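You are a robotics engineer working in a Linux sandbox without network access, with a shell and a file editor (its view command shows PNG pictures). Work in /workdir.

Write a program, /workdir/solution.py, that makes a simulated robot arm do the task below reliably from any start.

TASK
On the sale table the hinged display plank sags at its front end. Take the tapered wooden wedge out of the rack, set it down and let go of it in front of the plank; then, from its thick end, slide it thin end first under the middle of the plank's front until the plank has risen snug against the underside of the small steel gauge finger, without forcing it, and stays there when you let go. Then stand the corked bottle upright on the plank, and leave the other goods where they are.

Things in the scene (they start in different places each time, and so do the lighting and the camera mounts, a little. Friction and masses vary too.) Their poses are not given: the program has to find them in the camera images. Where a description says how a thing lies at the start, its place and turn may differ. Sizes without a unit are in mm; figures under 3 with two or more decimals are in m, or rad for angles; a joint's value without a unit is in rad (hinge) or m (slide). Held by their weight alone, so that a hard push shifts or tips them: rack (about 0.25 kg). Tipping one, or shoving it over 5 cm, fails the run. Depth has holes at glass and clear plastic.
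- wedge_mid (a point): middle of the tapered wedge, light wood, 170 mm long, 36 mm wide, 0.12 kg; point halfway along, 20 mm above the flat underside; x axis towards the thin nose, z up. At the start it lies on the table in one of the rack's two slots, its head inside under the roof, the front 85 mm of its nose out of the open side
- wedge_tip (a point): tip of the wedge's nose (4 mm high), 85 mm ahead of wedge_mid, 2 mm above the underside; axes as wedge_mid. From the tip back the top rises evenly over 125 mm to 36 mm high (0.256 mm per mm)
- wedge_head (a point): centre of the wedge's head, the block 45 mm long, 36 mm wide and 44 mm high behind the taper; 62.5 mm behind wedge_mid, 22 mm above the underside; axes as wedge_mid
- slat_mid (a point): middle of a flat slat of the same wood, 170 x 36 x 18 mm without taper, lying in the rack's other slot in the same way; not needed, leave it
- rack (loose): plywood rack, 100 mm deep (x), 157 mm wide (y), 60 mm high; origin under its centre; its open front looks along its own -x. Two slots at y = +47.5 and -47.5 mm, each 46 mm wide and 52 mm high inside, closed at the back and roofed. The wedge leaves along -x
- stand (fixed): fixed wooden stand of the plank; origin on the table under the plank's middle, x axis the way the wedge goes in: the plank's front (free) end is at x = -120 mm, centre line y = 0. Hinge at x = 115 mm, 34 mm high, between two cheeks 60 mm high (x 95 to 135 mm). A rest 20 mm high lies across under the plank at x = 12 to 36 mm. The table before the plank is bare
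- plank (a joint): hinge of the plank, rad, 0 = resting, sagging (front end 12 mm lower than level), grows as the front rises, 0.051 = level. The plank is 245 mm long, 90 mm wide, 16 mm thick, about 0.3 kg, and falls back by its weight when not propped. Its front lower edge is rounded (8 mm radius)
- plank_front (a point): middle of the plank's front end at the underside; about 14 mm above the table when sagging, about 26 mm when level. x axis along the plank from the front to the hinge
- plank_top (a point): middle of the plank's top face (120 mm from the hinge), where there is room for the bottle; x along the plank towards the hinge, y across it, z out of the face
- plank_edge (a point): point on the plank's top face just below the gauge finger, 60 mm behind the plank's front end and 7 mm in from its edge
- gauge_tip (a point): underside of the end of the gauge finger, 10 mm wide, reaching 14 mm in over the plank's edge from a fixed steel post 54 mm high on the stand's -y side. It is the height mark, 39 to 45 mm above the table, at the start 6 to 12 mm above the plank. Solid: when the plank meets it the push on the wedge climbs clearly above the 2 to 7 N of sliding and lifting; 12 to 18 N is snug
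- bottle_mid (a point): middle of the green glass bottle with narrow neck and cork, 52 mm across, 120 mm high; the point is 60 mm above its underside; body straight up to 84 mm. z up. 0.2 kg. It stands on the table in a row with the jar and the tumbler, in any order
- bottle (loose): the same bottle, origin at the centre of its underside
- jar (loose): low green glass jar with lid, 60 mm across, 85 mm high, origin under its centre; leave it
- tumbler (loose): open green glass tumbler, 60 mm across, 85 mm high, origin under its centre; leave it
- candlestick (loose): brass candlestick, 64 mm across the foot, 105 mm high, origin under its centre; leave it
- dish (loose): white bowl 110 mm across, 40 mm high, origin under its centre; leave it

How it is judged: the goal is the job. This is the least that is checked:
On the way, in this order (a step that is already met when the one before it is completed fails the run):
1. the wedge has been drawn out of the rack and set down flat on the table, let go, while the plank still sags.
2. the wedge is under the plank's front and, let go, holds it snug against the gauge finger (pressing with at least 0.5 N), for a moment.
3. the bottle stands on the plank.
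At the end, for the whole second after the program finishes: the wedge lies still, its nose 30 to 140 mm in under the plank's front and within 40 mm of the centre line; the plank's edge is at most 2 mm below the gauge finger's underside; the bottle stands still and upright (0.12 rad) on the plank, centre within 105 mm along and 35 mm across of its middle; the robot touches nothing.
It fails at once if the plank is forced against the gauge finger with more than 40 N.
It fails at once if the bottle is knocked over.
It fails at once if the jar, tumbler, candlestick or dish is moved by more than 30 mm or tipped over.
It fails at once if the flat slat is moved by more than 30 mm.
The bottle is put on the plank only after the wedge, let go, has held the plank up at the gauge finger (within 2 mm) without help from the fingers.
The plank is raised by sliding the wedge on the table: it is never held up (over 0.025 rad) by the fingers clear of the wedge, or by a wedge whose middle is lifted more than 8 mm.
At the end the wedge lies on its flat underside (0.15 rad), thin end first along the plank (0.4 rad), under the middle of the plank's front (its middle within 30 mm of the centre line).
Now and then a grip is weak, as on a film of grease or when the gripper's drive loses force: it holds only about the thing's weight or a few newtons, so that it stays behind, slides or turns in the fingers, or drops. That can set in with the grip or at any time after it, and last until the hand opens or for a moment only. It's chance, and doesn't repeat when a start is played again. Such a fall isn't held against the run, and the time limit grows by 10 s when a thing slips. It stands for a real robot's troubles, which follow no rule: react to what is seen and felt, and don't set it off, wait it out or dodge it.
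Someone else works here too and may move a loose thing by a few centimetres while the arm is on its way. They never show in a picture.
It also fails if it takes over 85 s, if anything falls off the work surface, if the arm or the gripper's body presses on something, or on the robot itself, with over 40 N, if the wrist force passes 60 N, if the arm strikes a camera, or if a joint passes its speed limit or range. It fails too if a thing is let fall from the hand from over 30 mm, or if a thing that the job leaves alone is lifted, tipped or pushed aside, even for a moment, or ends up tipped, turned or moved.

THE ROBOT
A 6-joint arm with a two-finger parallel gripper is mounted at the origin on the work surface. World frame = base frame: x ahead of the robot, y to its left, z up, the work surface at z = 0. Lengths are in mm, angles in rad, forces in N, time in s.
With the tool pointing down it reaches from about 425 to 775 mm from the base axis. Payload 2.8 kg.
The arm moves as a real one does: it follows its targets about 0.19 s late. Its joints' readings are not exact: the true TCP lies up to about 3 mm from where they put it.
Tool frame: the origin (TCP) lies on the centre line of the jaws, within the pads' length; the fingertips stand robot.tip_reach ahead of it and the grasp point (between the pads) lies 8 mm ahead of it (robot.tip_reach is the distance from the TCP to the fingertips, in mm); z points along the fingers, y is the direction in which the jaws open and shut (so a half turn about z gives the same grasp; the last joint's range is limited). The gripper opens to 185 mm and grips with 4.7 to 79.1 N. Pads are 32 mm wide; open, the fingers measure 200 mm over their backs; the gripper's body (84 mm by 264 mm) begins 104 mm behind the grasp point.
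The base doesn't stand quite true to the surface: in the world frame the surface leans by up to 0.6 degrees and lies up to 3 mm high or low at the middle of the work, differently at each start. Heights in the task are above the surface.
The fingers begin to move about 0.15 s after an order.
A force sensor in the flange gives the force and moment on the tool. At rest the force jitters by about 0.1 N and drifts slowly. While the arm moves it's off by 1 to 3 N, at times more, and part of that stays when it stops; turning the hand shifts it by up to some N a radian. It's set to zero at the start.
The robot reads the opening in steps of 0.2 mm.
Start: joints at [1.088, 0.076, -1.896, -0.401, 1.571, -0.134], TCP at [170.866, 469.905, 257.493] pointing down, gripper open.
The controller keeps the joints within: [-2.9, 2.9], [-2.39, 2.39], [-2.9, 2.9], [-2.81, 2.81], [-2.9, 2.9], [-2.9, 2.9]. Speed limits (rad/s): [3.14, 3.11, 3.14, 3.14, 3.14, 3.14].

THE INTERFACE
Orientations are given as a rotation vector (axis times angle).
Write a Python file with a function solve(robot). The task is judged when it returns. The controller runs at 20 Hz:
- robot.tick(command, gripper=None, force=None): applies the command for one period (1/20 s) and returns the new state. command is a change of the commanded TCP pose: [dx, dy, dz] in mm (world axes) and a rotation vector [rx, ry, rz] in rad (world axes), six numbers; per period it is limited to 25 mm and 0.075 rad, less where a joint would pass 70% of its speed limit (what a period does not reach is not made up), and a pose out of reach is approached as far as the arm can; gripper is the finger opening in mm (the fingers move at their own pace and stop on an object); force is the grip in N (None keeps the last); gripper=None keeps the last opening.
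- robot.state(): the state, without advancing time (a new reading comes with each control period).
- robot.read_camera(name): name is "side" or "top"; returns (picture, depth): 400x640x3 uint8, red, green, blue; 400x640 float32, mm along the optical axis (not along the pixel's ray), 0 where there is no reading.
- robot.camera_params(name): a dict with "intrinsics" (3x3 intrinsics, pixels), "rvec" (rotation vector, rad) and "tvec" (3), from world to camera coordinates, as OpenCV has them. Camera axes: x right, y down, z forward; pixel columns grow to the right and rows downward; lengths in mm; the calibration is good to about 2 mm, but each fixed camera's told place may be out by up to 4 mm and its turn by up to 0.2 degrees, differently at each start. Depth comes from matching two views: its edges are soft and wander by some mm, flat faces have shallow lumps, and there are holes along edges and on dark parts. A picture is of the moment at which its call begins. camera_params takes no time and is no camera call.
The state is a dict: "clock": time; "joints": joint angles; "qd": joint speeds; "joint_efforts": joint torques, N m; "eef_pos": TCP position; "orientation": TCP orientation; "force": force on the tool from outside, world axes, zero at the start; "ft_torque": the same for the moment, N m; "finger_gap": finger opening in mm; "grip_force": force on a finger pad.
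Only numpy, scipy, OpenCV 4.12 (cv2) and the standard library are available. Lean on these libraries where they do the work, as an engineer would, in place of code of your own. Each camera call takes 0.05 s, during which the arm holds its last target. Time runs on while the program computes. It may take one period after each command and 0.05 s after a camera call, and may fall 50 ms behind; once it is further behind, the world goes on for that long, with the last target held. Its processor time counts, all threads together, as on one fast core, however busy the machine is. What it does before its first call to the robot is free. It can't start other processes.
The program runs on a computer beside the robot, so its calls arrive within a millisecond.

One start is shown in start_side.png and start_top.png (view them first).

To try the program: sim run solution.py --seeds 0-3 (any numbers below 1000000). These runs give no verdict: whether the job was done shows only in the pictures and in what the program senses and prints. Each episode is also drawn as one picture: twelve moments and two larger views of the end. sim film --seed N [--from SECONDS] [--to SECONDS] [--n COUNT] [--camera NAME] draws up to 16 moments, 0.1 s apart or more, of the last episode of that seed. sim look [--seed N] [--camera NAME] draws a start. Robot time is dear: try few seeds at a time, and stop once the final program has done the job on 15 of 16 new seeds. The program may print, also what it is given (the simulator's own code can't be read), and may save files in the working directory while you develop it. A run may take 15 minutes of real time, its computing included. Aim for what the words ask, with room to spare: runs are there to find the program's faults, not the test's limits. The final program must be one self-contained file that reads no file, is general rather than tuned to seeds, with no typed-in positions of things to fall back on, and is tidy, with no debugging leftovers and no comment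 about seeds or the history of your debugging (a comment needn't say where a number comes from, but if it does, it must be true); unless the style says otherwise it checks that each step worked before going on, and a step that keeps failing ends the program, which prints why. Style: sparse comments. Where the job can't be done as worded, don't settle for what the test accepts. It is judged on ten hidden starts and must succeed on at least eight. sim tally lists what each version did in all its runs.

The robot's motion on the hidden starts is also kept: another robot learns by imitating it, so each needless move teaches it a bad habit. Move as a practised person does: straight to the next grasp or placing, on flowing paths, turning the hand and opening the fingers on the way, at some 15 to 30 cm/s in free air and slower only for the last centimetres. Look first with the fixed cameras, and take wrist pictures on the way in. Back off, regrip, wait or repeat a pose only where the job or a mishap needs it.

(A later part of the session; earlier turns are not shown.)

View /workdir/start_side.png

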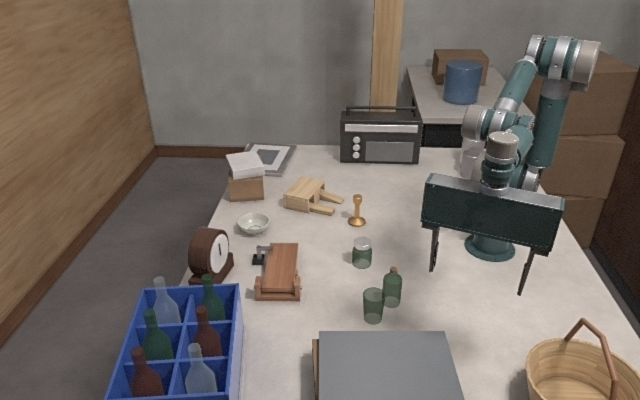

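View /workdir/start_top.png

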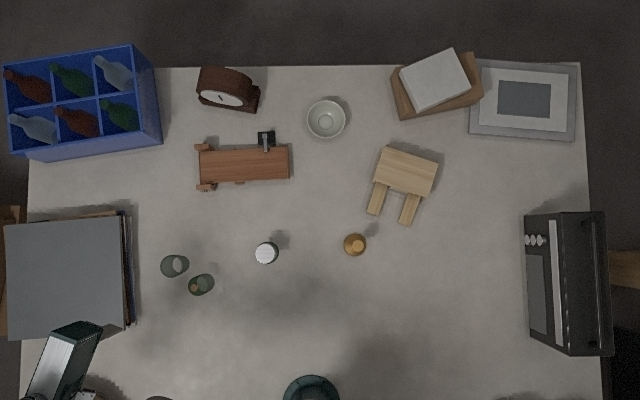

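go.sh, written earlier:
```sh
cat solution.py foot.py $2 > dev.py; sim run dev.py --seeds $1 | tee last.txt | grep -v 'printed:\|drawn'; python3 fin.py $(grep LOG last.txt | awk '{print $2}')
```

```bash
cd /workdir && wc -l solution.py && sed -n 1,540p solution.py
```

```bash
cd /workdir && sed -n 541,1100p solution.py
```

```bash
cd /workdir && cat go.sh foot.py fin.py; sim tally | tail -30
```

```text
1166 solution.py
"""Wedge a sagging plank up to its gauge finger, then stand the bottle on it.

Scene coordinates are the top camera's x, y and the height above the table.
A thing's pose is (x, y, yaw); the hand's is (x, y, height, yaw, pitch) of its fingertips.
"""
from collections import deque
from itertools import product

import cv2
import numpy as np
from scipy.interpolate import BSpline
from scipy.ndimage import gaussian_filter1d
from scipy.optimize import least_squares
from scipy.spatial.transform import Rotation

DT = 0.05
TRIES = 4
UP = np.array([0, 0, 1.0, 0, 0])
FLAT = [0, 1, 3]
BODY_TOP, WRIST_CAP = 229.4, 344.5      # flat faces of the hand, above the fingertips
CAP_RADIUS = 27
REACH = (365, 770)
SLOT_Y = 47.5
FRONT = -120                            # the plank's front end, along the stand
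WEDGE_GAP, PUSH_GAP, BOTTLE_GAP = 60, 22, 90
WEDGE_GRIP, BOTTLE_GRIP = 45, 14
NOSE_HEIGHT, HEAD_HEIGHT, BOTTLE_HEIGHT = 4.5, 22, 58       # of the fingertips
HEAD_X, PUSH_X = -64, -101              # the hand along the wedge, gripping and pushing
FREE_DEPTH = 68                         # the nose goes in this far before the gauge can be met
SNUG = 15
STIFFNESS = 3.5                         # of the arm against the push, N/mm


class Failure(Exception):
    pass


# ---------------------------------------------------------------- geometry

def wrap(a):
    return (a + np.pi) % (2 * np.pi) - np.pi


def heading(yaw):
    return np.array([np.cos(yaw), np.sin(yaw)])


def place(pose, pts):
    """Points given in the frame of a pose (or of an array of poses), in the scene."""
    pose, pts = np.asarray(pose, float), np.asarray(pts, float)
    x, y, yaw = (pose[..., i].reshape(pose.shape[:-1] + (1,) * (pts.ndim - 1)) for i in range(3))
    c, s = np.cos(yaw), np.sin(yaw)
    out = np.empty(pose.shape[:-1] + pts.shape)
    out[..., 0] = x + c * pts[..., 0] - s * pts[..., 1]
    out[..., 1] = y + s * pts[..., 0] + c * pts[..., 1]
    out[..., 2:] = pts[..., 2:]
    return out


def local(pose, pts):
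    """Scene points in the frame of a pose."""
    pts = np.array(pts, float)
    pts[..., :2] -= pose[:2]
    return place((0, 0, -pose[2]), pts)


def compose(pose, x, y=0.0, yaw=0.0):
    out = place(pose, (x, y, yaw))
    out[..., 2] += np.asarray(pose)[..., 2]
    return out


def relative(frame, pose):
    return np.r_[local(frame, pose[:2]), wrap(pose[2] - frame[2])]


def hand_at(pose, height, pitch=0.0):
    pose = np.asarray(pose, float)
    return np.stack(np.broadcast_arrays(pose[..., 0], pose[..., 1], height, pose[..., 2], pitch), -1)


def line(a, b, n=30):
    return np.linspace(a, b, n)


def block(x0, x1, y0, y1, z0, z1):
    return np.array(list(product((x0, x1), (y0, y1), (z0, z1))), float)


def disc(radius, z, n=16):
    a = np.linspace(0, 2 * np.pi, n, endpoint=False)
    return np.c_[radius * np.cos(a), radius * np.sin(a), np.full(n, z)]


def patch(pose, half_x, half_y, z):
    return place(pose, [(x, y, z) for x in range(-half_x, half_x + 1, 3) for y in range(-half_y, half_y + 1, 3)])


def moved(parts, pose):
    return [place(pose, p) for p in parts]


# Convex parts, whose outlines are matched to the pictures.
RACK = [block(-50, 50, -78.5, 78.5, 0, 60)]
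SLAT = [block(-85, 85, -18, 18, 0, 18)]
WEDGE = [np.r_[block(85, 85, -18, 18, 0, 4), block(-40, -40, -18, 18, 0, 36)],
         block(-85, -40, -18, 18, 0, 44)]
PLANK = [np.r_[block(-120, -120, -45, 45, 18, 30), block(125, 125, -45, 45, 26, 42)]]
STAND = [block(95, 135, -64, 64, 0, 60), block(-88, -32, -100, -48, 0, 54)]
CANDLESTICK = [np.r_[disc(32, 0), disc(32, 4)], np.r_[disc(15, 78), disc(15, 105)]]
GLASS = [np.r_[disc(30, 0), disc(30, 88), disc(12, 120)]]


# ---------------------------------------------------------------- pictures

class Camera:
    def __init__(self, params, depth):
        self.K = np.asarray(params["intrinsics"], float)
        self.R = cv2.Rodrigues(np.asarray(params["rvec"], float))[0]
        self.origin = -self.R.T @ np.asarray(params["tvec"], float)
        v, u = np.mgrid[:400, :640]
        self.rays = np.float32(np.dstack([u, v, np.ones_like(u)]) @ (np.linalg.inv(self.K).T @ self.R))

        # Fit the table's plane and shear the frame so that z is the height above it.
        p = (self.origin + self.rays[::3, ::3] * depth[::3, ::3, None]).reshape(-1, 3)
        p = p[(abs(p[:, 2]) < 20) & (p[:, 0] > 200) & (np.hypot(p[:, 0], p[:, 1]) < 780)]
        a, keep = np.c_[p[:, :2], np.ones(len(p))], np.ones(len(p), bool)
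        for tolerance in (10, 7, 6, 6):
            self.plane = np.linalg.lstsq(a[keep], p[keep, 2], rcond=None)[0]
            keep = abs(a @ self.plane - p[:, 2]) < tolerance
        shear = np.eye(3)
        shear[2, :2] = self.plane[:2]
        self.R = self.R @ shear
        self.origin[2] -= self.table(self.origin)
        self.rays[..., 2] -= self.rays[..., :2] @ np.float32(self.plane[:2])

    def table(self, p):
        return self.plane[:2] @ p[:2] + self.plane[2]

    def project(self, pts):
        q = (pts - self.origin) @ (self.K @ self.R).T
        return q[..., :2] / q[..., 2:]

    def at_height(self, uv, z):
        ray = np.linalg.solve(self.K @ self.R, [uv[0], uv[1], 1.0])
        return (self.origin + ray * (z - self.origin[2]) / ray[2])[:2]

    def window(self, pts):
        uv = self.project(pts)
        (u0, v0), (u1, v1) = np.maximum([uv.min(0), uv.max(0) + 2], 0).astype(int)
        return np.s_[v0:v1, u0:u1]

    def silhouette(self, parts, grow=0):
        mask = np.zeros((400, 640), np.uint8)
        for part in parts:
            cv2.fillConvexPoly(mask, cv2.convexHull(np.int32(self.project(part) * 16)), 1, shift=4)
        return cv2.dilate(mask, square(2 * grow + 1)) > 0


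class View:
    def __init__(self, camera, picture, depth, fingers=()):
        self.camera = camera
        self.seen = depth > 0
        self.points = camera.rays * depth[..., None] + np.float32(camera.origin)
        self.height = np.where(self.seen, self.points[..., 2], np.float32(-99))
        bare = abs(self.height[::4, ::4]) < 5
        self.colour = picture / np.float32(np.median(picture[::4, ::4][bare], axis=0))
        self.wood = self.colour[..., 0] - self.colour[..., 2]
        self.soft_wood = cv2.GaussianBlur(self.wood, (0, 0), 1.0)
        self.by_arm = cv2.dilate(np.uint8(self.height > 210), square(11)) > 0
        self.by_arm |= camera.silhouette(fingers, 2)

    def pixels(self, pts):
        u, v = np.clip(np.rint(self.camera.project(pts)).astype(int), 0, [639, 399]).T
        return v, u

    def median_height(self, pose, half_x, half_y, z):
        at = self.pixels(patch(pose, half_x, half_y, z))
        return float(np.median(self.height[at][self.seen[at]])) if self.seen[at].mean() > 0.5 else np.nan


def square(n):
    return np.ones((n, n), np.uint8)


def blobs(mask, least):
    """Pixel indices of each connected piece of the mask."""
    _, labels, stats, _ = cv2.connectedComponentsWithStats(np.uint8(mask))
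    for i in np.flatnonzero(stats[1:, 4] >= least) + 1:
        u, v, w, h, _ = stats[i]
        rows, cols = np.nonzero(labels[v:v + h, u:u + w] == i)
        yield rows + v, cols + u


def rectangle(xy):
    """Pose along the long side, length and width of the least rectangle round the points."""
    (x, y), (a, b), angle = cv2.minAreaRect(np.array(xy, np.float32))
    return np.array([x, y, np.radians(angle + 90 * (b > a))]), max(a, b), min(a, b)


def sample(image, uv):
    uv = np.float32(uv)
    return cv2.remap(image, uv[..., 0], uv[..., 1], cv2.INTER_LINEAR)


def outline(camera, parts, pose):
    """Points on the outline of a thing (in its frame) and their outward normals in the picture."""
    points, normals = [], []
    for part in parts:
        uv = camera.project(place(pose, part))
        hull = cv2.convexHull(np.float32(uv), returnPoints=False).ravel()
        for i, j in zip(hull, np.roll(hull, -1)):
            edge = uv[j] - uv[i]
            length = np.hypot(*edge)
            n = max(round(length / 2.5), 1)
            points.append(part[i] + (np.arange(n)[:, None] + 0.5) / n * (part[j] - part[i]))
            normals.append(np.tile([edge[1] / length, -edge[0] / length], (n, 1)))
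    points, normals = np.vstack(points), np.vstack(normals)
    outside = camera.project(place(pose, points)) + 2.2 * normals
    free = sample(np.uint8(camera.silhouette(moved(parts, pose))), outside[None])[0] == 0
    return points[free], normals[free]


def match(views, parts, pose, reach, turn, others=()):
    """Coarse-to-fine search for the pose whose outline lies on wood-coloured edges.

    Returns the pose and the number of outline points that confirm it, or -1 if many contradict it.
    """
    pose = np.array(pose, float)
    ceiling = max(p[:, 2].max() for p in parts) + 20
    edges = []
    for view in views:
        hidden = (cv2.dilate(np.uint8(view.height > ceiling), square(7)) > 0)
        hidden |= view.camera.silhouette(others, 2)
        edges.append((view, np.float32(~hidden), *outline(view.camera, parts, pose)))

    def contrast(poses, width, stride):
        jumps, weights = [], []
        for view, visible, points, normals in edges:
            uv = view.camera.project(place(poses, points[::stride]))
            across = width * normals[::stride]
            jumps.append(sample(view.soft_wood, uv - across) - sample(view.soft_wood, uv + across))
            weights.append(sample(visible, uv))
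        return np.clip(np.hstack(jumps), -0.1, 0.45), np.hstack(weights)

    step = min(5.0, reach / 2)
    span, turns = int(np.ceil(reach / step)), int(np.ceil(turn * 80 / step))
    while step > 0.2:
        grid = np.mgrid[-span:span + 1, -span:span + 1, -turns:turns + 1].reshape(3, -1).T
        poses = pose + grid * [step, step, step / 80]
        jump, weight = contrast(poses, max(step / 2.5, 1.5), 3 if span > 4 else 1)
        pose = poses[np.argmax((jump * weight).sum(1))]
        step, span, turns = step / 2.2, 2, min(turns, 2)
    jump, weight = contrast(pose[None], 1.5, 1)
    confirmed = int(np.sum((jump > 0.06) & (weight > 0.9)))
    return pose, confirmed if confirmed >= 0.7 * np.sum(weight > 0.9) - 2 else -1


def wooden_top(view, name, low, high, length, width):
    """Points and rectangle of the wooden face of the given height and size."""
    mask = np.uint8((view.height > low) & (view.height < high) & (view.wood > 0.06))
    mask = cv2.morphologyEx(cv2.morphologyEx(mask, cv2.MORPH_CLOSE, square(3)), cv2.MORPH_OPEN, square(5))
    best, least = None, 0.2 * (length + width)
    for blob in blobs((mask > 0) & view.seen, 800):
        pose, a, b = rectangle(view.points[blob][:, :2])
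        if abs(a - length) + abs(b - width) < least:
            best, least = (view.points[blob], pose, a), abs(a - length) + abs(b - width)
    if best is None:
        raise Failure(f"the {name} is not in the picture")
    return best


def find_stand(view):
    points, pose, length = wooden_top(view, "plank", 23, 50, 245, 90)
    if np.polyfit(local(pose, points)[:, 0], points[:, 2], 1)[0] < 0:
        pose[2] += np.pi
    pose = compose(pose, 120 - length / 2)
    for reach in (20, 3):
        pose, _ = match([view], PLANK, pose, reach, reach / 150, moved(STAND, pose))
    return pose


def find_rack(view):
    """Rough pose of the rack and the y of the slot that holds the wedge."""
    def nose(pose, x, y):
        return view.median_height(compose(pose, x, y), 9, 9, 15)

    pose = wooden_top(view, "rack", 50, 70, 157, 100)[1]
    pose = max((compose(pose, 0, 0, a) for a in (np.pi / 2, -np.pi / 2)),
               key=lambda p: min(nose(p, -80, SLOT_Y), nose(p, -80, -SLOT_Y)))
    return pose, max((SLOT_Y, -SLOT_Y), key=lambda y: nose(pose, -70, y) - 2 * nose(pose, -120, y))


def find_cork(view, near=None, base=0.0):
    """Place of the cork of a bottle that stands at the given height, or None."""
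    for rows, cols in blobs((abs(view.height - base - 118) < 11) & (view.wood > 0.03), 5):
        if (max(np.ptp(rows), np.ptp(cols)) > 12 or view.by_arm[rows, cols].any()
                or np.percentile(view.height[rows, cols], 75) < base + 112):
            continue
        centre = view.camera.at_height((cols.mean(), rows.mean()), base + 118)
        body = view.pixels(place((*centre, 0), np.r_[disc(18, base + 35), disc(18, base + 60)]))
        if (view.seen[body].mean() < 0.45 and np.hypot(*centre) < 800
                and (near is None or np.hypot(*(centre - near)) < 130)):
            return centre
    return None


def find_goods(view):
    """Places of the candlestick, jar and tumbler, as far as they are in plain sight."""
    goods = {}
    for blob in blobs((view.height > 74) & (view.height < 114), 40):
        if len(blob[0]) > 700 or view.by_arm[blob].any():
            continue
        top = np.percentile(view.height[blob], 70)
        xy = view.points[blob][view.height[blob] > top - 7, :2]
        size = 4 * np.sqrt(xy.var(0).mean())
        if np.hypot(*xy.mean(0)) > 750:
            continue
        if 98 < top < 112 and 18 < size < 38 and np.median(view.wood[blob]) > 0.1:
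            goods["candlestick"] = match([view], CANDLESTICK, (*xy.mean(0), 0), 4, 0)[0][:2]
        elif 78 < top < 93 and 42 < size < 68 and np.median(view.wood[blob]) < 0.1:
            goods["jar"] = np.float64(xy.mean(0))
    bottle = find_cork(view)
    if bottle is None or "jar" not in goods:
        return goods
    known = view.camera.silhouette([place((*p, 0), GLASS[0]) for p in (bottle, goods["jar"])], 1)
    for blob in blobs(~view.seen & ~known, 50):
        red, green, blue = view.colour[blob].mean(0)
        pose, length, width = rectangle(np.c_[blob[1], blob[0]])
        centre = view.camera.at_height(pose, 45)
        if (green > max(red, blue) * 1.02 and 16 < width and length < 42
                and np.hypot(*centre) < 750 and not view.by_arm[blob].any()):
            goods["tumbler"] = centre
    return goods


def find_clutter(view, known):
    """Obstacles round whatever else stands on the table."""
    arm = cv2.dilate(np.uint8(view.height > 300), square(9)) > 0
    radius = np.hypot(view.points[..., 0], view.points[..., 1])
    mask = (view.height > 14) & (radius > 250) & (radius < 1000) & ~arm & ~view.camera.silhouette(known, 4)
    for blob in blobs(cv2.morphologyEx(np.uint8(mask), cv2.MORPH_OPEN, square(3)), 80):
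        xy = view.points[blob][:, :2]
        boxes = []
        for yaw in np.linspace(0, np.pi / 2, 30, endpoint=False):
            low, high = np.percentile(local((0, 0, yaw), xy[::1 + len(xy) // 800]), (1, 99), axis=0)
            boxes.append((compose((0, 0, yaw), *(low + high) / 2), *(high - low) / 2 + 1))
        pose, half_x, half_y = min(boxes, key=lambda b: b[1] * b[2])
        top = np.percentile(view.height[blob], 99)
        radius = np.percentile(np.hypot(*(xy - pose[:2]).T), 97) + 1
        yield post(pose[:2], radius, top) if np.pi * radius ** 2 < 4 * half_x * half_y else solid(pose, half_x, half_y, top)


# ---------------------------------------------------------------- planning

def solid(pose, half_x, half_y, top, radius=0.0, bottom=-50.0):
    """An obstacle: an upright box, grown by a radius."""
    return [*pose, half_x, half_y, radius, bottom, top]


def post(xy, radius, top, bottom=-50.0):
    return solid((*xy, 0), 0, 0, top, radius, bottom)


# What moves is a set of upright cylinders (x, y, bottom, radius, length) in the hand's frame.
def hand_shape(gap):
    fingers = [(x, s * (gap / 2 + 4), 0, 5, 115) for x in (-12, 0, 12) for s in (-1, 1)]
    body = [(0, y, 114, 28, 115) for y in np.linspace(-104, 104, 8)]
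    body += [(x, y, 114, 5, 115) for x in (-22, 22) for y in (-127, 127)]
    return np.array(fingers + body + [(-42, 0, 114, 20, 60)], float)


def wedge_shape(held, height):
    axis = [(x, 0, -height, 18, 44 if x < -22 else 31 - 0.256 * x) for x in np.linspace(-67, 67, 9)]
    corners = [(x, y, -height, 3, h) for x, h in ((82, 5), (-82, 44)) for y in (-15, 15)]
    return place(held, axis + corners)


def clearance(poses, shape, obstacles):
    """Distance from the moving shape to each obstacle, for an array of hand poses."""
    f = np.float32
    x, y, z, yaw, pitch = (f(poses)[..., i, None] for i in range(5))
    sx, sy, sz, radius, length = f(shape).T
    sx, sz = sx * np.cos(pitch) + sz * np.sin(pitch), z + sz * np.cos(pitch) - sx * np.sin(pitch)
    px, py = x + sx * np.cos(yaw) - sy * np.sin(yaw), y + sx * np.sin(yaw) + sy * np.cos(yaw)
    ox, oy, oyaw, half_x, half_y, grow, bottom, top = f(obstacles).T[:, :, None]
    dx, dy, sz = px[..., None, :] - ox, py[..., None, :] - oy, sz[..., None, :]

    def distance(a, b):
        return np.sqrt(np.maximum(a, 0) ** 2 + np.maximum(b, 0) ** 2) + np.minimum(np.maximum(a, b), 0)

    c, s = np.cos(oyaw), np.sin(oyaw)
    level = distance(abs(c * dx + s * dy) - half_x, abs(c * dy - s * dx) - half_y) - (grow + radius)
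    return np.float64(distance(level, np.maximum(sz - top, bottom - sz - length)).min(-1))


def nearby(obstacles, poses, shape, within):
    obstacles = np.array(obstacles)
    gaps = clearance(poses, shape, obstacles).min(0)
    return obstacles[gaps <= max(within, gaps.min())]


def route(start, goal, shape, obstacles, margin, lead_out, floor, keep_low=0.0):
    """A short, smooth, clear spline of hand poses that ends coming down."""
    free, steps = 5, 36
    knots = np.r_[[0] * 3, np.linspace(0, 1, free), [1] * 3]
    spline = BSpline(knots, np.eye(free + 2), 3)
    basis = spline(np.linspace(0, 1, steps))
    along = np.convolve(knots[1:-1], np.ones(3) / 3, "valid")
    straight = start + along[:, None] * (goal - start)
    straight[:, 4] = start[4] * np.interp(along, [0.15, 0.7], [1, 0])
    scale = np.array([1, 1, 1, 90.0])
    obstacles = nearby(obstacles, basis[::5] @ straight, shape, 110)

    # Close to either end no more room is asked for than there is.
    ends = clearance(np.array([start, goal]), shape, obstacles)
    t = np.linspace(0, 1, steps)[:, None]
    need = np.minimum(margin, np.minimum(ends[0] + 90 * t, ends[1] + 90 * (1 - t)))
    slope = np.diff(basis, axis=0)
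    bend = np.diff(basis, 2, axis=0)
    pace = max(np.linalg.norm((goal - start)[:3]), 100) / steps
    linear = np.r_[slope, 5 * bend, 1.5 * slope[:1], 1.5 * slope[-1:]]
    wanted = np.zeros((len(linear), 4))
    wanted[-2, :3], wanted[-1, 2] = 1.5 * pace * np.asarray(lead_out), -1.5 * pace

    def controls(v):
        points = np.tile(straight, v.shape[:-1] + (1, 1))
        points[..., 1:-1, :4] = v.reshape(v.shape[:-1] + (free, 4)) / scale
        return points

    def penalties(poses):
        r = np.hypot(poses[..., :1], poses[..., 1:2])
        short = np.concatenate([need - clearance(poses, shape, obstacles), REACH[0] - r, r - REACH[1]], -1)
        return np.concatenate([7 * np.maximum(short, 0), keep_low * (poses[..., 2:3] - floor)], -1)

    def residuals(v):
        points = controls(v)
        terms = linear @ points[..., :4] * scale - wanted, penalties(basis @ points)
        return np.concatenate([a.reshape(v.shape[:-1] + (-1,)) for a in terms], -1)

    def jacobian(v):
        nudges = np.r_[np.zeros((1, 5)), np.eye(4, 5) * 0.3 / scale[:, None]]
        p = penalties(basis @ controls(v) + nudges[:, None])
        by_pose = np.einsum("dtm,tc->tmcd", (p[1:] - p[0]) / 0.3, basis[:, 1:-1])
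        return np.r_[np.kron(linear[:, 1:-1], np.eye(4)), by_pose.reshape(-1, 4 * free)]

    rng = np.random.default_rng(0)
    bumps = rng.normal(size=(100 if keep_low else 30, 1, 4)) * [50, 50, 45, 35] * np.sqrt(np.sin(np.pi * along[1:-1, None]))
    bumps[..., 2] = abs(bumps[..., 2])
    bumps[::2, :, 2] = 28
    bumps[0], bumps[1] = 0, [0, 0, 140, 0]
    guesses = straight[1:-1, :4] * scale + bumps
    guesses[..., 2] = np.maximum(guesses[..., 2], floor + 1)
    guesses = guesses.reshape(len(guesses), -1)
    lower = np.tile([-np.inf, -np.inf, floor, -np.inf], free)
    order = np.argsort((residuals(guesses) ** 2).sum(1))
    dense = spline(np.linspace(0, 1, 3 * steps - 2))
    wide = np.repeat(np.minimum(need - 2, 0.6 * need), 3, axis=0)[1:-1]
    good, narrow = [], []
    for i in [*order[:3], 1, *order[3:8]]:
        fit = least_squares(residuals, guesses[i], jacobian, (lower, np.inf), ftol=4e-3, max_nfev=25)
        path = dense @ controls(fit.x)
        room = clearance(path, shape, obstacles)
        if np.all(room > np.minimum(wide, 4)):
            (good if np.all(room > wide) else narrow).append((fit.cost, path))
        if len(good) == (3 if keep_low else 1):
            break
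    if not good + narrow:
        raise Failure("there is no clear way for the hand")
    return min(good or narrow, key=lambda f: f[0])[1]


def draw_out(hand, wedge, mouth, shape, obstacles):
    """Hand poses that draw the wedge from its slot.

    If something stands in the way the nose is swung and raised, within the play of the slot.
    """
    tail = relative(mouth, compose(wedge, -85))
    held = relative(wedge, hand[FLAT])
    best = None
    for (play, swing), side, tilt in product(
            [(0, 0), (2, 0.08), (2.5, 0.16), (3.2, 0.25), (3.2, 0.45), (4.2, 0.45), (5.5, 0.45), (7.5, 0.45)],
            (1, -1), (0, 0.11, 0.18)):
        x = np.linspace(tail[0], 8 + 18 * swing, 50)
        inside = np.maximum(-x, 1)
        ramp = np.clip((x - x[0]) / min(25, x[-1] - x[0]), 0, 1)
        yaw = side * ramp * np.minimum(swing, 2 * play / inside) + (1 - ramp) * tail[2]
        pitch = ramp * np.minimum(tilt, 5 / np.minimum(inside, 45))
        lift = np.minimum((x - x[0]) / 3, 1.5 if tilt else 3)
        y = (1 - ramp) * tail[1] + ramp * np.minimum(x / 2, x) * np.tan(yaw) * (x < 0) + \
            np.maximum(x, 0) * np.tan(yaw)
        arm = 85 + held[0]
        ahead = arm * np.cos(pitch) - hand[2] * np.sin(pitch)
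        frames = place(mouth, np.c_[x + ahead * np.cos(yaw), y + ahead * np.sin(yaw), yaw])
        frames[:, 2] += hand[3] - tail[2]
        path = hand_at(frames, lift + arm * np.sin(pitch) + hand[2] * np.cos(pitch), -np.cos(held[2]) * pitch)
        path += (hand - path[0]) * (1 - ramp[:, None])
        room = clearance(path, shape, obstacles).min()
        cost = 2 * max(12 - room, 0) + 6 * max(5 - room, 0) + 0.5 * play ** 2 + 6 * swing + 25 * tilt
        if best is None or cost < best[0]:
            best = cost, path, room, play + tilt > 0
        if cost == 0:
            break
    if best[2] < 0:
        raise Failure("the wedge's way out of the rack is blocked")
    return best[1], best[3]


def slide_path(wedge, goal, n=30):
    """Wedge poses from one to the other with the nose on a straight line."""
    a, b = compose(wedge, 85), compose(goal, 85)
    b[2] = a[2] + wrap(b[2] - a[2])
    return compose(line(a, b, n), -85)


def grasp_yaw(yaws, places, present):
    """The half turns to add to a sequence of hand yaws so that the last joint stays in range."""
    bearing = np.array([np.arctan2(p[1], p[0]) for p in places])
    nearest = np.round((present - yaws[0]) / np.pi)
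    turns = sorted(np.pi * (nearest + np.arange(-2, 3)), key=lambda a: abs(yaws[0] + a - present))
    return min(turns, key=lambda a: max(abs(bearing - yaws - a).max(), 2.7))


# ---------------------------------------------------------------- arm

class Arm:
    def __init__(self, robot, rest, camera):
        self.robot, self.camera = robot, camera
        self.state = robot.state()
        self.lean = Rotation.from_rotvec([camera.plane[1], -camera.plane[0], 0])
        self.offset = np.zeros(3)           # robot coordinates minus scene coordinates
        self.sightings = deque(maxlen=5)
        self.guard_from, self.hit = 0.0, False
        self.target = np.array(rest["eef_pos"], float), Rotation.from_rotvec(rest["orientation"])
        self.pose = np.zeros(5)
        self.pose = self.actual()
        self.forces = deque([np.array(self.state["force"])], maxlen=16)

    def actual(self):
        turn = Rotation.from_rotvec(self.state["orientation"])
```

```text
        tip = self.state["eef_pos"] + turn.apply([0, 0, self.robot.tip_reach]) - self.offset
        x_axis = (self.lean.inv() * turn).apply([1, 0, 0])
        yaw = self.pose[3] + wrap(np.arctan2(x_axis[1], x_axis[0]) - self.pose[3])
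        return np.array([tip[0], tip[1], tip[2] - self.camera.table(tip), yaw, -np.arcsin(x_axis[2])])

    @property
    def gap(self):
        return self.state["finger_gap"]

    @property
    def clock(self):
        return self.robot.state()["clock"]

    def force(self, n=1):
        return np.mean(list(self.forces)[-n:], axis=0)

    def bumped(self):
        return self.clock > self.guard_from and np.linalg.norm(self.force() - np.median(self.forces, axis=0)) > 12

    def holds(self, width, grip):
        return self.gap > width - 4 and self.state["grip_force"] > 0.55 * grip

    def sight(self, view):
        """Compare the hand in the top picture with where the joints put it."""
        hand = self.actual()
        window = self.camera.window(hand[:3] + block(-140, 140, -140, 140, BODY_TOP, BODY_TOP))
        x, y, z = local(hand[FLAT], view.points[window][view.seen[window]]).T
        z = z - hand[2] - BODY_TOP
        body = z[(abs(x) < 15) & (abs(abs(y) - 85) < 30) & (abs(z) < 12)]
        if len(body) < 120:
            return
        rise = np.median(body)
        cap = hand[:3] + Rotation.from_rotvec(self.state["orientation"]).apply([0, 0, -WRIST_CAP - rise])
        cap[:2] += self.offset[:2]
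        if np.any(abs(self.camera.project(cap) - (320, 200)) > (295, 175)):
            return
        shifts = np.mgrid[-11:12, -11:12, :1].reshape(3, -1).T
        shade = np.log(view.colour[..., 1] + 0.1)
        inner, outer = (sample(shade, self.camera.project(cap - shifts[:, None] + disc(CAP_RADIUS + d, 0, 40)))
                        for d in (-1.5, 1.5))
        shift = shifts[np.argmax(np.minimum(abs(inner - outer), 0.2).sum(1))]
        if abs(shift).max() < 11:
            self.sightings.append([*shift[:2], self.offset[2] - rise])

    def step(self, pose=None, gap=None, grip=None):
        if pose is not None:
            self.pose = np.array(pose, float)
        if self.sightings:
            self.offset += np.clip(np.median(self.sightings, axis=0) - self.offset, -0.4, 0.4)
        x, y, height, yaw, pitch = self.pose
        turn = self.lean * Rotation.from_euler("ZYX", [yaw, pitch, np.pi])
        tcp = [x, y, height + self.camera.table(self.pose)] + self.offset - turn.apply([0, 0, self.robot.tip_reach])
        shift, spin = tcp - self.target[0], (turn * self.target[1].inv()).as_rotvec()
        part = 1 / max(1, np.linalg.norm(shift) / 24, np.linalg.norm(spin) / 0.073)
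        self.target = self.target[0] + part * shift, Rotation.from_rotvec(part * spin) * self.target[1]
        self.state = self.robot.tick(part * np.r_[shift, spin], gripper=gap, force=grip)
        self.forces.append(np.array(self.state["force"]))

    def wait(self, seconds):
        for _ in range(round(seconds / DT)):
            self.step()

    def settle(self):
        for _ in range(10):
            if np.linalg.norm(self.actual()[:3] - self.pose[:3]) < 1.2:
                break
            self.step()

    def open(self, gap):
        self.step(gap=gap)
        for _ in range(20):
            if abs(self.gap - gap) < 7:
                break
            self.step()

    def gripped(self, width):
        """Wait for the closing fingers; True if they hold something of that width."""
        for _ in range(25):
            before = self.gap
            self.step()
            if self.gap < width - 6 or (self.gap < width + 6 and abs(self.gap - before) < 0.3):
                break
        return abs(self.gap - width) < 4

    def follow(self, legs, watch=None, gap=None, open_above=-np.inf):
        """Run smoothly through legs of (poses, speed). False if a bump or watch() stopped it."""
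        path = np.vstack([self.pose] + [poses for poses, _ in legs])
        limit = np.concatenate([legs[0][1:]] + [np.full(len(poses), speed) for poses, speed in legs])
        metric = np.array([1, 1, 1, 230, 230])
        s = np.r_[0, np.cumsum(np.linalg.norm(np.diff(path * metric, axis=0), axis=1) + 1e-6)]
        grid = np.linspace(0, s[-1], int(s[-1]) + 12)
        ds = grid[1]
        path = np.column_stack([np.interp(grid, s, column) for column in path.T])
        padded = np.pad(path, ((12, 12), (0, 0)), "reflect", reflect_type="odd")
        path = gaussian_filter1d(padded, 3, axis=0)[12:-12]
        bend = np.linalg.norm(np.gradient(np.gradient(path[:, :3], axis=0), axis=0), axis=1) / ds ** 2
        v2 = np.minimum(np.interp(grid, s, limit) ** 2, 800 / (bend + 1e-6))
        v2[[0, -1]] = 0
        gain = 2 * 650 * grid
        v2 = np.minimum(np.minimum.accumulate(v2 - gain) + gain,
                        np.minimum.accumulate((v2 + gain)[::-1])[::-1] - gain)
        v = np.sqrt(np.maximum(v2, 1))
        times = np.r_[0, np.cumsum(2 * ds / (v[1:] + v[:-1]))]

        t, behind, rate, stopping = 0.0, 0.0, 1.0, False
        while t < times[-1] and rate > 0:
            extra = min(behind, DT / 2)         # make up the period that a picture costs
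            t, behind = t + rate * (DT + extra), behind - extra
            pose = [np.interp(t, times, column) for column in path.T]
            self.step(pose, gap if pose[2] > open_above else None)
            self.hit = self.bumped()
            if self.hit:
                self.step(self.actual())
                self.guard_from = self.clock + 1.0
                return False
            before = self.clock
            stopping = stopping or bool(watch and watch())
            behind = min(behind + DT * round((self.clock - before) / DT - 0.3), DT)
            rate -= 0.34 * stopping
        return not stopping


# ---------------------------------------------------------------- scene

class Scene:
    def __init__(self, robot):
        self.robot = robot
        rest = robot.state()
        pictures = {name: robot.read_camera(name) for name in ("top", "side")}
        self.cameras = {n: Camera(robot.camera_params(n), p[1]) for n, p in pictures.items()}
        self.arm = Arm(robot, rest, self.cameras["top"])
        self.last_look, self.last_name = self.arm.clock, "side"
        top = self.first_view = View(self.cameras["top"], *pictures["top"])

        self.stand = find_stand(top)
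        rack, self.slot = find_rack(top)
        self.loaded_rack = (RACK + moved(WEDGE, (-50, self.slot, np.pi))
                            + moved(SLAT, (-50, -self.slot, np.pi)))
        self.set_rack(match([top], self.loaded_rack, rack, 12, 0.05)[0])
        self.wedge, self.wedge_at_home = self.mouth, True
        self.goods = find_goods(top)
        self.bottle, self.bottle_base = find_cork(top), 0.0
        if self.bottle is None:
            raise Failure("the bottle is not in the picture")
        known = (self.woodwork() + moved(WEDGE, self.wedge)
                 + [place((*p, 0), GLASS[0]) for p in (self.bottle, *self.goods.values())])
        self.clutter = list(find_clutter(top, known))

        # Bring the side camera into line with the top one.
        side = View(self.cameras["side"], *pictures["side"])
        seen, count = match([side], self.loaded_rack, self.rack, 15, 0)
        if count > 20:
            self.cameras["side"].origin[:2] += self.rack[:2] - seen[:2]
        cork = find_cork(side, self.bottle)
        self.cork_bias = np.zeros(2) if cork is None else self.bottle - cork

    def set_rack(self, pose):
        self.rack = pose
        self.mouth = compose(pose, -50, self.slot, np.pi)
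        self.slat = compose(pose, -50, -self.slot, np.pi)

    def look(self, name):
        self.arm.state = self.robot.state()
        self.last_look, self.last_name = self.arm.clock, name
        hand, half = self.arm.actual(), self.arm.gap / 2
        fingers = [block(-16, 16, side * half, side * (half + 8), hand[2], hand[2] + 115) for side in (1, -1)]
        return View(self.cameras[name], *self.robot.read_camera(name), moved(fingers, hand[FLAT]))

    def due(self, period):
        return self.arm.clock - self.last_look > period - 0.01

    def woodwork(self):
        return moved(RACK, self.rack) + moved(SLAT, self.slat) + moved(PLANK + STAND, self.stand)

    def obstacles(self, *without):
        things = {
            "rack": [solid(self.rack, 50, 78.5, 60)],
            "slat": [solid(self.slat, 85, 18, 18)],
            "wedge": [solid(compose(self.wedge, -50), 35, 18, 44), solid(self.wedge, 85, 18, 29)],
            "plank": [solid(compose(self.stand, 2.5), 122.5, 45, 44)],
            "stand": [solid(compose(self.stand, 115), 20, 64, 60),
                      solid(compose(self.stand, -60, -68), 25, 28, 54)],
            "bottle": [post(self.bottle, 26, self.bottle_base + 100), post(self.bottle, 11, self.bottle_base + 120)],
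            "clutter": self.clutter}
        for name, xy in self.goods.items():
            things[name] = [post(xy, 31, 86)] if name != "candlestick" else [
                post(xy, 32, 10), post(xy, 22, 16), post(xy, 11, 105), post(xy, 16, 105, 70)]
        return [o for name, parts in things.items() if name not in without for o in parts]

    def depth_in_rack(self):
        x, y, yaw = relative(self.mouth, compose(self.wedge, -85))
        return -x if -100 < x < 6 and abs(y) < 22 and abs(yaw) < 0.7 else None

    def depth_under_plank(self):
        return relative(self.stand, compose(self.wedge, 85))[0] - FRONT

    def survey(self, name):
        """Take a picture and follow the loose things that someone may have moved."""
        view = self.look(name)
        cork = find_cork(view, self.bottle, self.bottle_base)
        if name == "top":
            self.goods.update({n: xy for n, xy in find_goods(view).items()
                               if np.hypot(*(xy - self.goods.get(n, xy))) < 90})
            self.bottle = self.bottle if cork is None else cork
        elif cork is not None and np.hypot(*(cork + self.cork_bias - self.bottle)) > 9.5:
            self.bottle = cork + self.cork_bias
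        if self.wedge_at_home:
            pose, count = match([view], self.loaded_rack, self.rack, 5, 0.02)
            if count < 0 or np.hypot(*(pose - self.rack)[:2]) > 4:
                pose, count = match([view], self.loaded_rack, self.rack, 55, 0.25)
                if count >= 25 and np.hypot(*(pose - self.rack)[:2]) > 10:
                    self.set_rack(pose)
                    self.wedge = self.mouth
        return view

    def wedge_as_left(self, view):
        """Whether the wedge lies as the fingers squared it up, None if hidden. It may have slid lengthwise."""
        pose, count = match([view], WEDGE, self.wedge, 8, 0.06, self.woodwork())
        if count < 0 or abs(relative(self.wedge, pose)[0]) > 7:
            pose, count = match([view], WEDGE, self.wedge, 40, 0.06, self.woodwork())
        if count < 16:
            return False if count < 0 else None
        x, y, _ = relative(compose(self.wedge, HEAD_X), compose(pose, HEAD_X))
        if abs(y) < 8:
            self.wedge = compose(self.wedge, x)
        return bool(abs(y) < 8)

    def plank_rise(self):
        """How far the wedge's depth has raised the plank at the gauge."""
        return (0.256 * self.depth_under_plank() - 12.2) * 175 / 227

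    def plank_propped(self, view):
        """False if the plank is seen to have sunk from where the push left it."""
        points = patch(compose(self.stand, -45), 66, 24, 38)
        at = view.pixels(points)
        rise = (view.height[at] - self.first_view.height[at]) * 175 / (115 - local(self.stand, points)[:, 0])
        rise = rise[abs(rise - 5) < 25]
        return len(rise) < 100 or np.median(rise) > self.plank_rise() - 2.5

    def bottle_on_plank(self, view, top):
        """True if glass fills the outline of a bottle standing on the plank's middle."""
        at = view.pixels(np.array([(self.stand[0] + x, self.stand[1], top + z)
                                   for x in (-12, 0, 12) for z in range(0, 91, 5)]))
        return view.seen[at].mean() < 0.15

    def search_wedge(self, view):
        """Find the wedge wherever it has come to lie."""
        others = self.woodwork() + [place((*p, 0), GLASS[0]) for p in (self.bottle, *self.goods.values())]
        mask = (view.wood > 0.12) & (abs(view.height - 25) < 32) & ~view.camera.silhouette(others, 2)
        for blob in blobs(cv2.morphologyEx(np.uint8(mask), cv2.MORPH_OPEN, square(3)), 200):
            points = view.points[blob]
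            pose, length, width = rectangle(points[:, :2])
            if not (55 < length < 205 and 25 < width < 70 and np.hypot(*(pose - self.wedge)[:2]) < 250):
                continue
            if np.polyfit(local(pose, points)[:, 0], points[:, 2], 1)[0] > 0:
                pose[2] += np.pi
            pose, count = match([view], WEDGE, pose, max(20, 95 - length / 2), 0.15, self.woodwork())
            if count >= 20:
                self.wedge = pose
                thick, thin = (view.median_height(compose(pose, x), 6, 6, 20) for x in (10, 60))
                if self.depth_under_plank() < 0 and thick < thin + 3:
                    raise Failure("the wedge does not lie on its underside")
                return
        raise Failure("the wedge is not to be seen")


# ---------------------------------------------------------------- the job

class Job:
    def __init__(self, robot):
        self.scene = Scene(robot)
        self.arm = self.scene.arm

    def run(self):
        for action, what in ((self.fetch_wedge, "set the wedge down before the plank"),
                             (self.drive_wedge, "drive the wedge snug"),
                             (self.stand_bottle, "stand the bottle on the plank")):
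            if not any(action() for _ in range(TRIES)):
                raise Failure(f"could not {what} in {TRIES} tries")

    def reach(self, goal, target, gap, first=(), calibrate=True):
        """Travel to goal() and come down there, planning anew if things are moved meanwhile."""
        scene, arm = self.scene, self.arm
        shape = hand_shape(gap)

        def upset(name):
            view = scene.survey(name)
            if calibrate and name == "top":
                arm.sight(view)
            ahead = np.argmin(np.linalg.norm(path[:, :3] - arm.pose[:3], axis=1))
            room = clearance(path[ahead::3], shape, scene.obstacles()).min(1)
            return np.hypot(*(target() - aim)[:2]) > 7 or np.any(room < np.minimum(planned[ahead::3] - 6, 10))

        def watch():
            return scene.due(0.3) and upset("top" if scene.last_name == "side" else "side")

        for _ in range(TRIES):
            aim, end = target(), goal()
            start = first[-1][0][-1] if first else arm.pose
            above, near = end + 25 * UP, end + 6 * UP
            path = route(start, above, shape, scene.obstacles(), 24, (0, 0, start[2] < 130), min(start[2], above[2]))
            planned = clearance(path, shape, scene.obstacles()).min(1)
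            legs = [*first, (path, 280), (line(above, near), 130), (line(near, end), 40)]
            if arm.follow(legs, watch, gap, min(start[2], 100) - 10) and not upset("side"):
                arm.sightings.clear()
                return
            first = [(line(arm.pose, arm.pose + 30 * UP), 150)] if arm.pose[2] < above[2] else []
            scene.survey("top")
        raise Failure("the hand cannot get to its place")

    def look_from_aside(self, spot):
        """After a mishap: take the hand out of the top camera's way and look."""
        scene, arm = self.scene, self.arm
        above = hand_at(arm.pose[FLAT], max(arm.pose[2] + 10, 75))
        bearing = np.arctan2(spot[1], spot[0])
        bearing += 0.7 if bearing < 0.1 else -0.7
        aside = hand_at((*(450 * heading(bearing)), np.clip(above[3], bearing - 2.6, bearing + 2.6)), 180)
        path = route(above, aside, hand_shape(arm.gap), scene.obstacles("wedge"), 24, (0, 0, 1), min(above[2], 180))
        arm.follow([(line(arm.pose, above), 150), (path, 280)])
        arm.settle()
        return scene.survey("top")

    def refind_wedge(self):
        scene, arm = self.scene, self.arm
        arm.open(max(WEDGE_GAP, arm.gap))
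        view = self.look_from_aside(scene.wedge)
        rack, count = match([view], RACK + moved(SLAT, (-50, -scene.slot, np.pi)), scene.rack, 15, 0.1)
        if count > 50:
            scene.set_rack(rack)
        scene.search_wedge(view)

    # The wedge, from the rack to the plank.

    def lanes(self):
        """Wedge poses just short of the gauge, the straightest first."""
        options = sorted(product((0, 0.06, -0.06, 0.12, -0.12, 0.22, -0.22), (0, 8, -8, 16, -16)),
                         key=lambda o: abs(o[0]) + abs(o[1]) / 120)
        return np.array([compose(compose(self.scene.stand, FRONT, y, yaw), FREE_DEPTH - 85)
                         for yaw, y in options if abs(y + 100 * yaw) < 25])

    def push_room(self, wedges):
        """Room for the fingers behind the wedge's head."""
        poses = hand_at(compose(wedges, PUSH_X - 5), HEAD_HEIGHT)
        return clearance(poses, hand_shape(WEDGE_GAP), self.scene.obstacles("wedge")).min(-1)

    def pushable(self, wedges, room):
        """The wedge points well under the plank's middle, and the fingers can get behind it."""
        stand = self.scene.stand
        x, y = local(stand, wedges[..., :2]).T
        yaw = wrap(wedges[..., 2] - stand[2])
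        return (abs(yaw) < 0.15) & (abs(y + (FRONT - x) * yaw) < 13) & (self.push_room(wedges) > room)

    def best_slide(self, wedge):
        """Cost and path of sliding the wedge by its head from where it lies into a lane."""
        lanes = self.lanes()
        paths = np.array([slide_path(wedge, lane, 10) for lane in lanes])
        shape = np.r_[hand_shape(WEDGE_GAP), wedge_shape((-HEAD_X, 0, 0), HEAD_HEIGHT)]
        hands = hand_at(compose(paths, HEAD_X), HEAD_HEIGHT)
        obstacles = nearby(self.scene.obstacles("wedge", "plank"), hands[0, ::3], shape, 45)
        room = clearance(hands, shape, obstacles).min((1, 2))
        cost = 3 * np.maximum(8 - room, 0) + 0.4 * np.arange(len(lanes)) + 8 * ~self.pushable(lanes, 5)
        cost += np.maximum(np.hypot(*hands[:, 0, :2].T) - REACH[1], 0)
        return cost.min(), slide_path(wedge, lanes[np.argmin(cost)]), room[np.argmin(cost)]

    def set_down_pose(self, grip_x):
        """A place before the plank: in a lane if there is room to push, else aslant."""
        obstacles = self.scene.obstacles("wedge", "plank")
        shape = np.r_[hand_shape(WEDGE_GAP), wedge_shape((-grip_x, 0, 0), NOSE_HEIGHT)]

        def room(wedges):
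            return clearance(hand_at(compose(wedges, grip_x), NOSE_HEIGHT), shape, obstacles).min(-1)

        starts = compose(self.lanes(), -FREE_DEPTH - 10)
        fits = (room(starts) > 12) & self.pushable(starts, 8)
        if fits.any():
            return starts[np.argmax(fits)]
        options = np.array(list(product((0, 20, 45), (0, 15, -15, 35, -35), np.arange(-10, 11) * 0.13)))
        starts = np.array([compose(compose(self.scene.stand, FRONT - 10 - back - 18 * abs(np.sin(yaw)), y, yaw), -85)
                           for back, y, yaw in options])
        costs = abs(options) @ [0.15, 0.12, 10] + 4 * np.maximum(12 - room(starts), 0)
        best, least = None, np.inf
        for i in np.argsort(costs)[:60]:
            if costs[i] < least:
                cost, _, slide_room = self.best_slide(starts[i])
                if cost + costs[i] < least and min(slide_room, room(starts[i])) > 2:
                    best, least = starts[i], cost + costs[i]
        if best is None:
            raise Failure("there is no room for the wedge before the plank")
        return best

    def wedge_grasp(self):
        """The hand as near to the wedge's centre of mass as the surroundings allow."""
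        scene = self.scene
        inside = scene.depth_in_rack()
        if inside is not None:
            x = max(inside - 85 + 24, -20)
        else:
            shape, obstacles = hand_shape(WEDGE_GAP), scene.obstacles("wedge")
            x = max((-20, 0, -45, 24, HEAD_X), key=lambda x: min(
                clearance(hand_at(compose(scene.wedge, x), NOSE_HEIGHT), shape, obstacles).min(), 8))
        pose = compose(scene.wedge, x)
        yaws = pose[2] + np.array([0, wrap(scene.stand[2] - pose[2])])
        pose[2] += grasp_yaw(yaws, (pose, place(scene.stand, (FRONT - 80, 0))), self.arm.pose[3])
        return hand_at(pose, NOSE_HEIGHT)

    def wedge_slipped(self, held):
        """Look whether the wedge is still where the fingers took it."""
        scene, arm = self.scene, self.arm
        scene.wedge = compose(arm.actual()[FLAT], *held)
        if not arm.holds(36, WEDGE_GRIP):
            return True
        if not scene.due(0.25):
            return False
        inside = scene.depth_in_rack() is not None and arm.pose[2] < 30
        view = scene.look("side" if inside else "top")
        hand = arm.actual()
        x, z = (70, 8) if inside else (-62, 44)
        x, y, z = Rotation.from_euler("y", hand[4]).apply(place(held, (x, 0, z - NOSE_HEIGHT)))
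        spot = compose(hand[FLAT], x, y)
        if inside:                          # bare table where the nose should be
            at = view.pixels(patch(spot, 3, 6, hand[2] + z))
            return np.mean((abs(view.height[at]) < 12) & (view.wood[at] < 0.05)) > 0.7
        return view.median_height(spot, 9, 6, hand[2] + z) < hand[2] + z - 13

    def go_to_wedge(self, goal, calibrate):
        """Bring the open fingers to goal(), alongside the wedge if they straddle it already."""
        scene, arm = self.scene, self.arm
        path = line(arm.pose, goal())
        if arm.pose[2] < 44 and clearance(path, hand_shape(WEDGE_GAP), scene.obstacles("plank")).min() > 2:
            arm.follow([(path, 200)])
        else:
            self.reach(goal, lambda: scene.wedge, WEDGE_GAP, calibrate=calibrate)

    def fetch_wedge(self):
        scene, arm = self.scene, self.arm
        self.go_to_wedge(self.wedge_grasp, calibrate=True)
        arm.step(gap=0, grip=WEDGE_GRIP)
        scene.wedge_at_home = False
        scene.survey("top")

        hand = arm.pose.copy()
        held = relative(hand[FLAT], scene.wedge)
        grip = relative(scene.wedge, hand[FLAT])
        shape = np.r_[hand_shape(36), wedge_shape(held, NOSE_HEIGHT)]
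        target = self.set_down_pose(grip[0])
        end = hand_at(compose(target, *grip), NOSE_HEIGHT + 1)
        end[3] = hand[3] + wrap(end[3] - hand[3])
        if scene.depth_in_rack() is None:
            out, tight = line(hand, hand + 7 * UP), False
        else:
            out, tight = draw_out(hand, scene.wedge, scene.mouth, shape, scene.obstacles("wedge", "rack", "slat"))
        lead = out[-1, :3] - out[-3, :3]
        above = end + 6 * UP
        path = route(out[-1], above, shape, scene.obstacles("wedge"), 14,
                     lead / np.linalg.norm(lead), above[2], keep_low=0.4)
        if not arm.gripped(36):
            self.refind_wedge()
            return False

        def watch():
            if not self.wedge_slipped(held):
                return False
            below = hand_at(arm.pose[FLAT], NOSE_HEIGHT)
            return arm.gap < 30 or clearance(below, shape, scene.obstacles("wedge", "rack")).min() > 3

        arrived = arm.follow([(out, 65 if tight else 110), (path, 230), (line(above, end), 30)], watch)
        arm.settle()
        scene.wedge = compose(arm.pose[FLAT], *held)
        if arm.gap > 30:
            if not arrived:
                self.lower(NOSE_HEIGHT + 1, 40)
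                arm.settle()
            arm.open(WEDGE_GAP)
            in_place = scene.wedge_as_left(scene.look("top"))
            if in_place or (arrived and in_place is None):
                return arrived
        self.refind_wedge()
        return False

    def lower(self, height, speed):
        """Go down to a height, levelling the hand; True if stopped by contact."""
        arm = self.arm
        start, rest = arm.pose.copy(), arm.force(3)[2]
        for pose in line(start, hand_at(start[FLAT], height), int(abs(start[2] - height) / (speed * DT)) + 2):
            arm.step(pose)
            if arm.force()[2] > rest + 2.5:
                arm.step(hand_at(pose[FLAT], arm.actual()[2], pose[4]))
                return True
        return False

    # The wedge, under the plank.

    def go_along_wedge(self, x):
        def goal():
            pose = compose(self.scene.wedge, x)
            pose[2] += grasp_yaw(pose[2:], [pose], self.arm.pose[3])
            return hand_at(pose, HEAD_HEIGHT)

        self.go_to_wedge(goal, calibrate=False)

    def drive_wedge(self):
        scene, arm = self.scene, self.arm
        gripping = not self.pushable(scene.wedge, 2)
        if gripping:
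            _, path, room = self.best_slide(scene.wedge)
            if room < 0:
                raise Failure("the wedge's way under the plank is blocked")
            self.go_along_wedge(HEAD_X)
            arm.step(gap=0, grip=WEDGE_GRIP)
            if not arm.gripped(36):
                self.refind_wedge()
                return False
            hands = hand_at(compose(path, HEAD_X), HEAD_HEIGHT + 0.3)
            hands[:, 3] += np.pi * np.round((arm.pose[3] - hands[0, 3]) / np.pi)
            arm.follow([(hands, 70)])
            arm.settle()
            scene.wedge = compose(arm.pose[FLAT], *relative(hands[-1, FLAT], path[-1]))
            if self.pushable(scene.wedge, 3):
                gripping = False
                arm.open(WEDGE_GAP)
                if scene.wedge_as_left(scene.look("top")) is False:
                    self.refind_wedge()
                if not self.pushable(scene.wedge, 0):
                    return False
        if not gripping:
            self.go_along_wedge(PUSH_X - 6)
            arm.open(PUSH_GAP)

        scene.survey("top")
        snug = self.push(HEAD_X if gripping else PUSH_X)
        arm.guard_from = arm.clock + 1.0     # the push falling away is no bump
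        if gripping:
            arm.open(WEDGE_GAP)
        back = arm.pose - np.r_[(0 if gripping else 20) * heading(scene.wedge[2]), 0, 0, 0]
        clear = max((hand_at(back[FLAT], z) for z in (62, 102)),
                    key=lambda p: min(clearance(p, hand_shape(BOTTLE_GAP), scene.obstacles()).min(), 12))
        away = [(line(arm.pose, back), 120), (line(back, clear), 200)]
        if snug:
            self.reach(self.bottle_grasp, lambda: scene.bottle, BOTTLE_GAP, away)
            if scene.plank_propped(scene.look("top")):
                return True
        else:
            arm.follow(away)
        self.refind_wedge()
        return False

    def push(self, hand_x):
        """Slide the wedge along its axis until the push has climbed to snug."""
        scene, arm = self.scene, self.arm
        start, wedge = arm.pose.copy(), scene.wedge.copy()
        axis = np.r_[heading(wedge[2]), 0, 0, 0]
        slack = hand_x - relative(wedge, start[FLAT])[0]
        free = FREE_DEPTH - scene.depth_under_plank() + slack
        rest = arm.force(2)
        travel = speed = load = 0.0
        under_way = deque(maxlen=5)         # steps that the lagging arm has yet to make
        while travel < free + 55 and load < SNUG - 1:
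            speed = min(speed + 20, 30 if travel < slack else 70)
            if travel > free - 0.12 * speed or load > 9:
                speed = np.clip(5 * (SNUG + 1 - load - STIFFNESS * sum(under_way)), 0, 12) \
```

```text
cat solution.py foot.py $2 > dev.py; sim run dev.py --seeds $1 | tee last.txt | grep -v 'printed:\|drawn'; python3 fin.py $(grep LOG last.txt | awk '{print $2}')

import pickle as _pk, os as _os, time as _time
np.set_printoptions(precision=2,suppress=True,linewidth=200)
_solve=solve
class _R:
    def __init__(s,r):s.r=r;s.tip_reach=r.tip_reach;s.L=[];s.P=[];s.ev=[]
    def state(s):return s.r.state()
    def camera_params(s,n):return s.r.camera_params(n)
    def read_camera(s,n):
        st=s.r.state();p=s.r.read_camera(n);s.P.append((n,st,p));return p
    def tick(s,c,gripper=None,force=None):
        st=s.r.tick(c,gripper=gripper,force=force);s.L.append(dict(st,c=c,g=gripper,pose=_J[0].arm.pose.copy(),act=None));return st
_J=[]
def solve(robot):
    r=_R(robot)
    def f(x):
        if isinstance(x,(np.ndarray,)):return str(x) if x.size<8 else '..'
        if isinstance(x,(bool,np.bool_,str,int)) or x is None:return str(x)
        if isinstance(x,float):return '%.1f'%x
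        return '_'
    def trace(cls,name,only=False,extra=None):
        o=getattr(cls,name)
        def w(self,*a,**k):
            t=robot.state()['clock'];res=o(self,*a,**k)
            if not only or res:r.ev.append('%.2f-%.2f %s -> %s %s'%(t,robot.state()['clock'],name,f(res),extra(self) if extra else ''))
            return res
        setattr(cls,name,w)
    dep=lambda j:'wedge@stand %s depth %.1f'%(relative(j.scene.stand,j.scene.wedge),j.scene.depth_under_plank())
    trace(Job,'reach',extra=lambda j:'off %s'%j.arm.offset);trace(Job,'push',extra=dep)
    for n in('fetch_wedge','drive_wedge','refind_wedge'):trace(Job,n,extra=dep)
    for n in('stand_bottle','lower'):trace(Job,n,extra=lambda j:'%s'%j.arm.actual())
    trace(Job,'wedge_slipped',True);trace(Scene,'plank_propped');trace(Scene,'wedge_as_left')
    os_=Scene.survey
    def sv(self,n):
        a={'rack':self.rack[:2],'bottle':self.bottle,**self.goods};v=os_(self,n);b={'rack':self.rack[:2],'bottle':self.bottle,**self.goods}
        for k in b:
            if k not in a or np.hypot(*(a[k]-b[k]))>4:r.ev.append('%.2f %s sees %s %s -> %s'%(robot.state()['clock'],n,k,a.get(k),b[k]))
        return v
    Scene.survey=sv
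    trace(Arm,'bumped',True,lambda a:a.forces[-1]-a.forces[0]);trace(Arm,'gripped',extra=lambda a:a.gap)
    o=Job.run
    def run(j):
        _J.append(j);s=j.scene;r.ev.append('%.2f stand %s rack %s %s bottle %s'%(robot.state()['clock'],s.stand,s.rack,s.slot,s.bottle));o(j);r.ev.append('DONE')
    Job.run=run
    try:_solve(r)
    except Exception:
        import traceback;print(traceback.format_exc())
    finally:
        tag='%d_%d'%tuple(_J[0].scene.stand[:2]) if _J else 'x'
        print('LOG',tag);print('\n'.join(r.ev))
        try:
            for old in _os.listdir('logs'):
                if old.startswith(tag):_os.remove('logs/'+old)
            _pk.dump((r.L,{c:robot.camera_params(c) for c in('top','side')}),open('logs/%s.pkl'%tag,'wb'))
            for k in range(0,len(r.P),30):_pk.dump(r.P[k:k+30],open('logs/%s.p%02d'%(tag,k//30),'wb'))
        except Exception as e:print(e)
import sys
from lg import *
import solution as S
def final(tag):
    L,P,cp=load(tag);tops=[p for p in P if p[0]=='top'];cam=S.Camera(cp['top'],tops[0][2][1]);v0=S.View(cam,*tops[0][2]);st=S.find_stand(v0)
    g=[s for s in L if 45<s['finger_gap']<56 and s['grip_force']>3]
    tp=[p for p in tops if not g or p[1]['clock']<g[0]['clock']][-1];v=S.View(cam,*tp[2])
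    pose,c=S.match([v],S.WEDGE,S.compose(st,-112),30,.35,S.moved(S.PLANK+S.STAND,st))
    h=[x.median_height(S.compose(st,-90),21,24,42) for x in (v0,v)]
    print(tag,'t=%.1f'%tp[1]['clock'],'wedge',S.relative(st,pose),c,'plank front height',np.round(h,1))
    u,w=cam.project(S.place(st,(-100,0,30)));r=cv2.resize(cv2.getRectSubPix(tp[2][0],(100,80),(u,w))[:,:,::-1],None,fx=4.8,fy=4.8,interpolation=cv2.INTER_CUBIC);cv2.putText(r,tag,(5,20),0,.7,(0,255,255),2);return r
o=[final(t) for t in sys.argv[1:]]
while len(o)%4:o.append(o[0]*0)
cv2.imwrite('a.png',np.vstack([np.hstack(o[i:i+4]) for i in range(0,len(o),4)]))
version 1, cap.py: 2 runs, on seeds 0-1; peak wrist force 0 N, highest fall 0 mm, largest shift of a thing to be left alone 0 mm
version 2, cap.py: 12 runs, on seeds 2-13; peak wrist force 0 N, highest fall 0 mm, largest shift of a thing to be left alone 0 mm
version 3, ex1.py: 1 runs, on seeds 0; peak wrist force 39 N, highest fall 0 mm, largest shift of a thing to be left alone 0 mm
version 4, dev.py: 2 runs, on seeds 0-1; peak wrist force 19 N, highest fall 0 mm, largest shift of a thing to be left alone 0 mm
version 5, dev.py: 1 runs, on seeds 1; peak wrist force 13 N, highest fall 0 mm, largest shift of a thing to be left alone 0 mm
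version 6, dev.py: 4 runs, on seeds 0-3; peak wrist force 28 N, highest fall 0 mm, largest shift of a thing to be left alone 0 mm
version 7, dev.py: 4 runs, on seeds 2-5; peak wrist force 15 N, highest fall 0 mm, largest shift of a thing to be left alone 0 mm
version 8, dev.py: 4 runs, on seeds 4,6-8; peak wrist force 15 N, highest fall 0 mm, largest shift of a thing to be left alone 9 mm
version 9, dev.py: 6 runs, on seeds 7,9-13; peak wrist force 15 N, highest fall 1 mm, largest shift of a thing to be left alone 20 mm
version 10, dev.py: 4 runs, on seeds 0-2,5; peak wrist force 17 N, highest fall 0 mm, largest shift of a thing to be left alone 0 mm
version 11, dev.py: 3 runs, on seeds 0-1,5; peak wrist force 18 N, highest fall 10 mm, largest shift of a thing to be left alone 14 mm
version 12, dev.py: 3 runs, on seeds 0-1,5; peak wrist force 21 N, highest fall 39 mm, largest shift of a thing to be left alone 0 mm
The program as it stands hasn't run.
```

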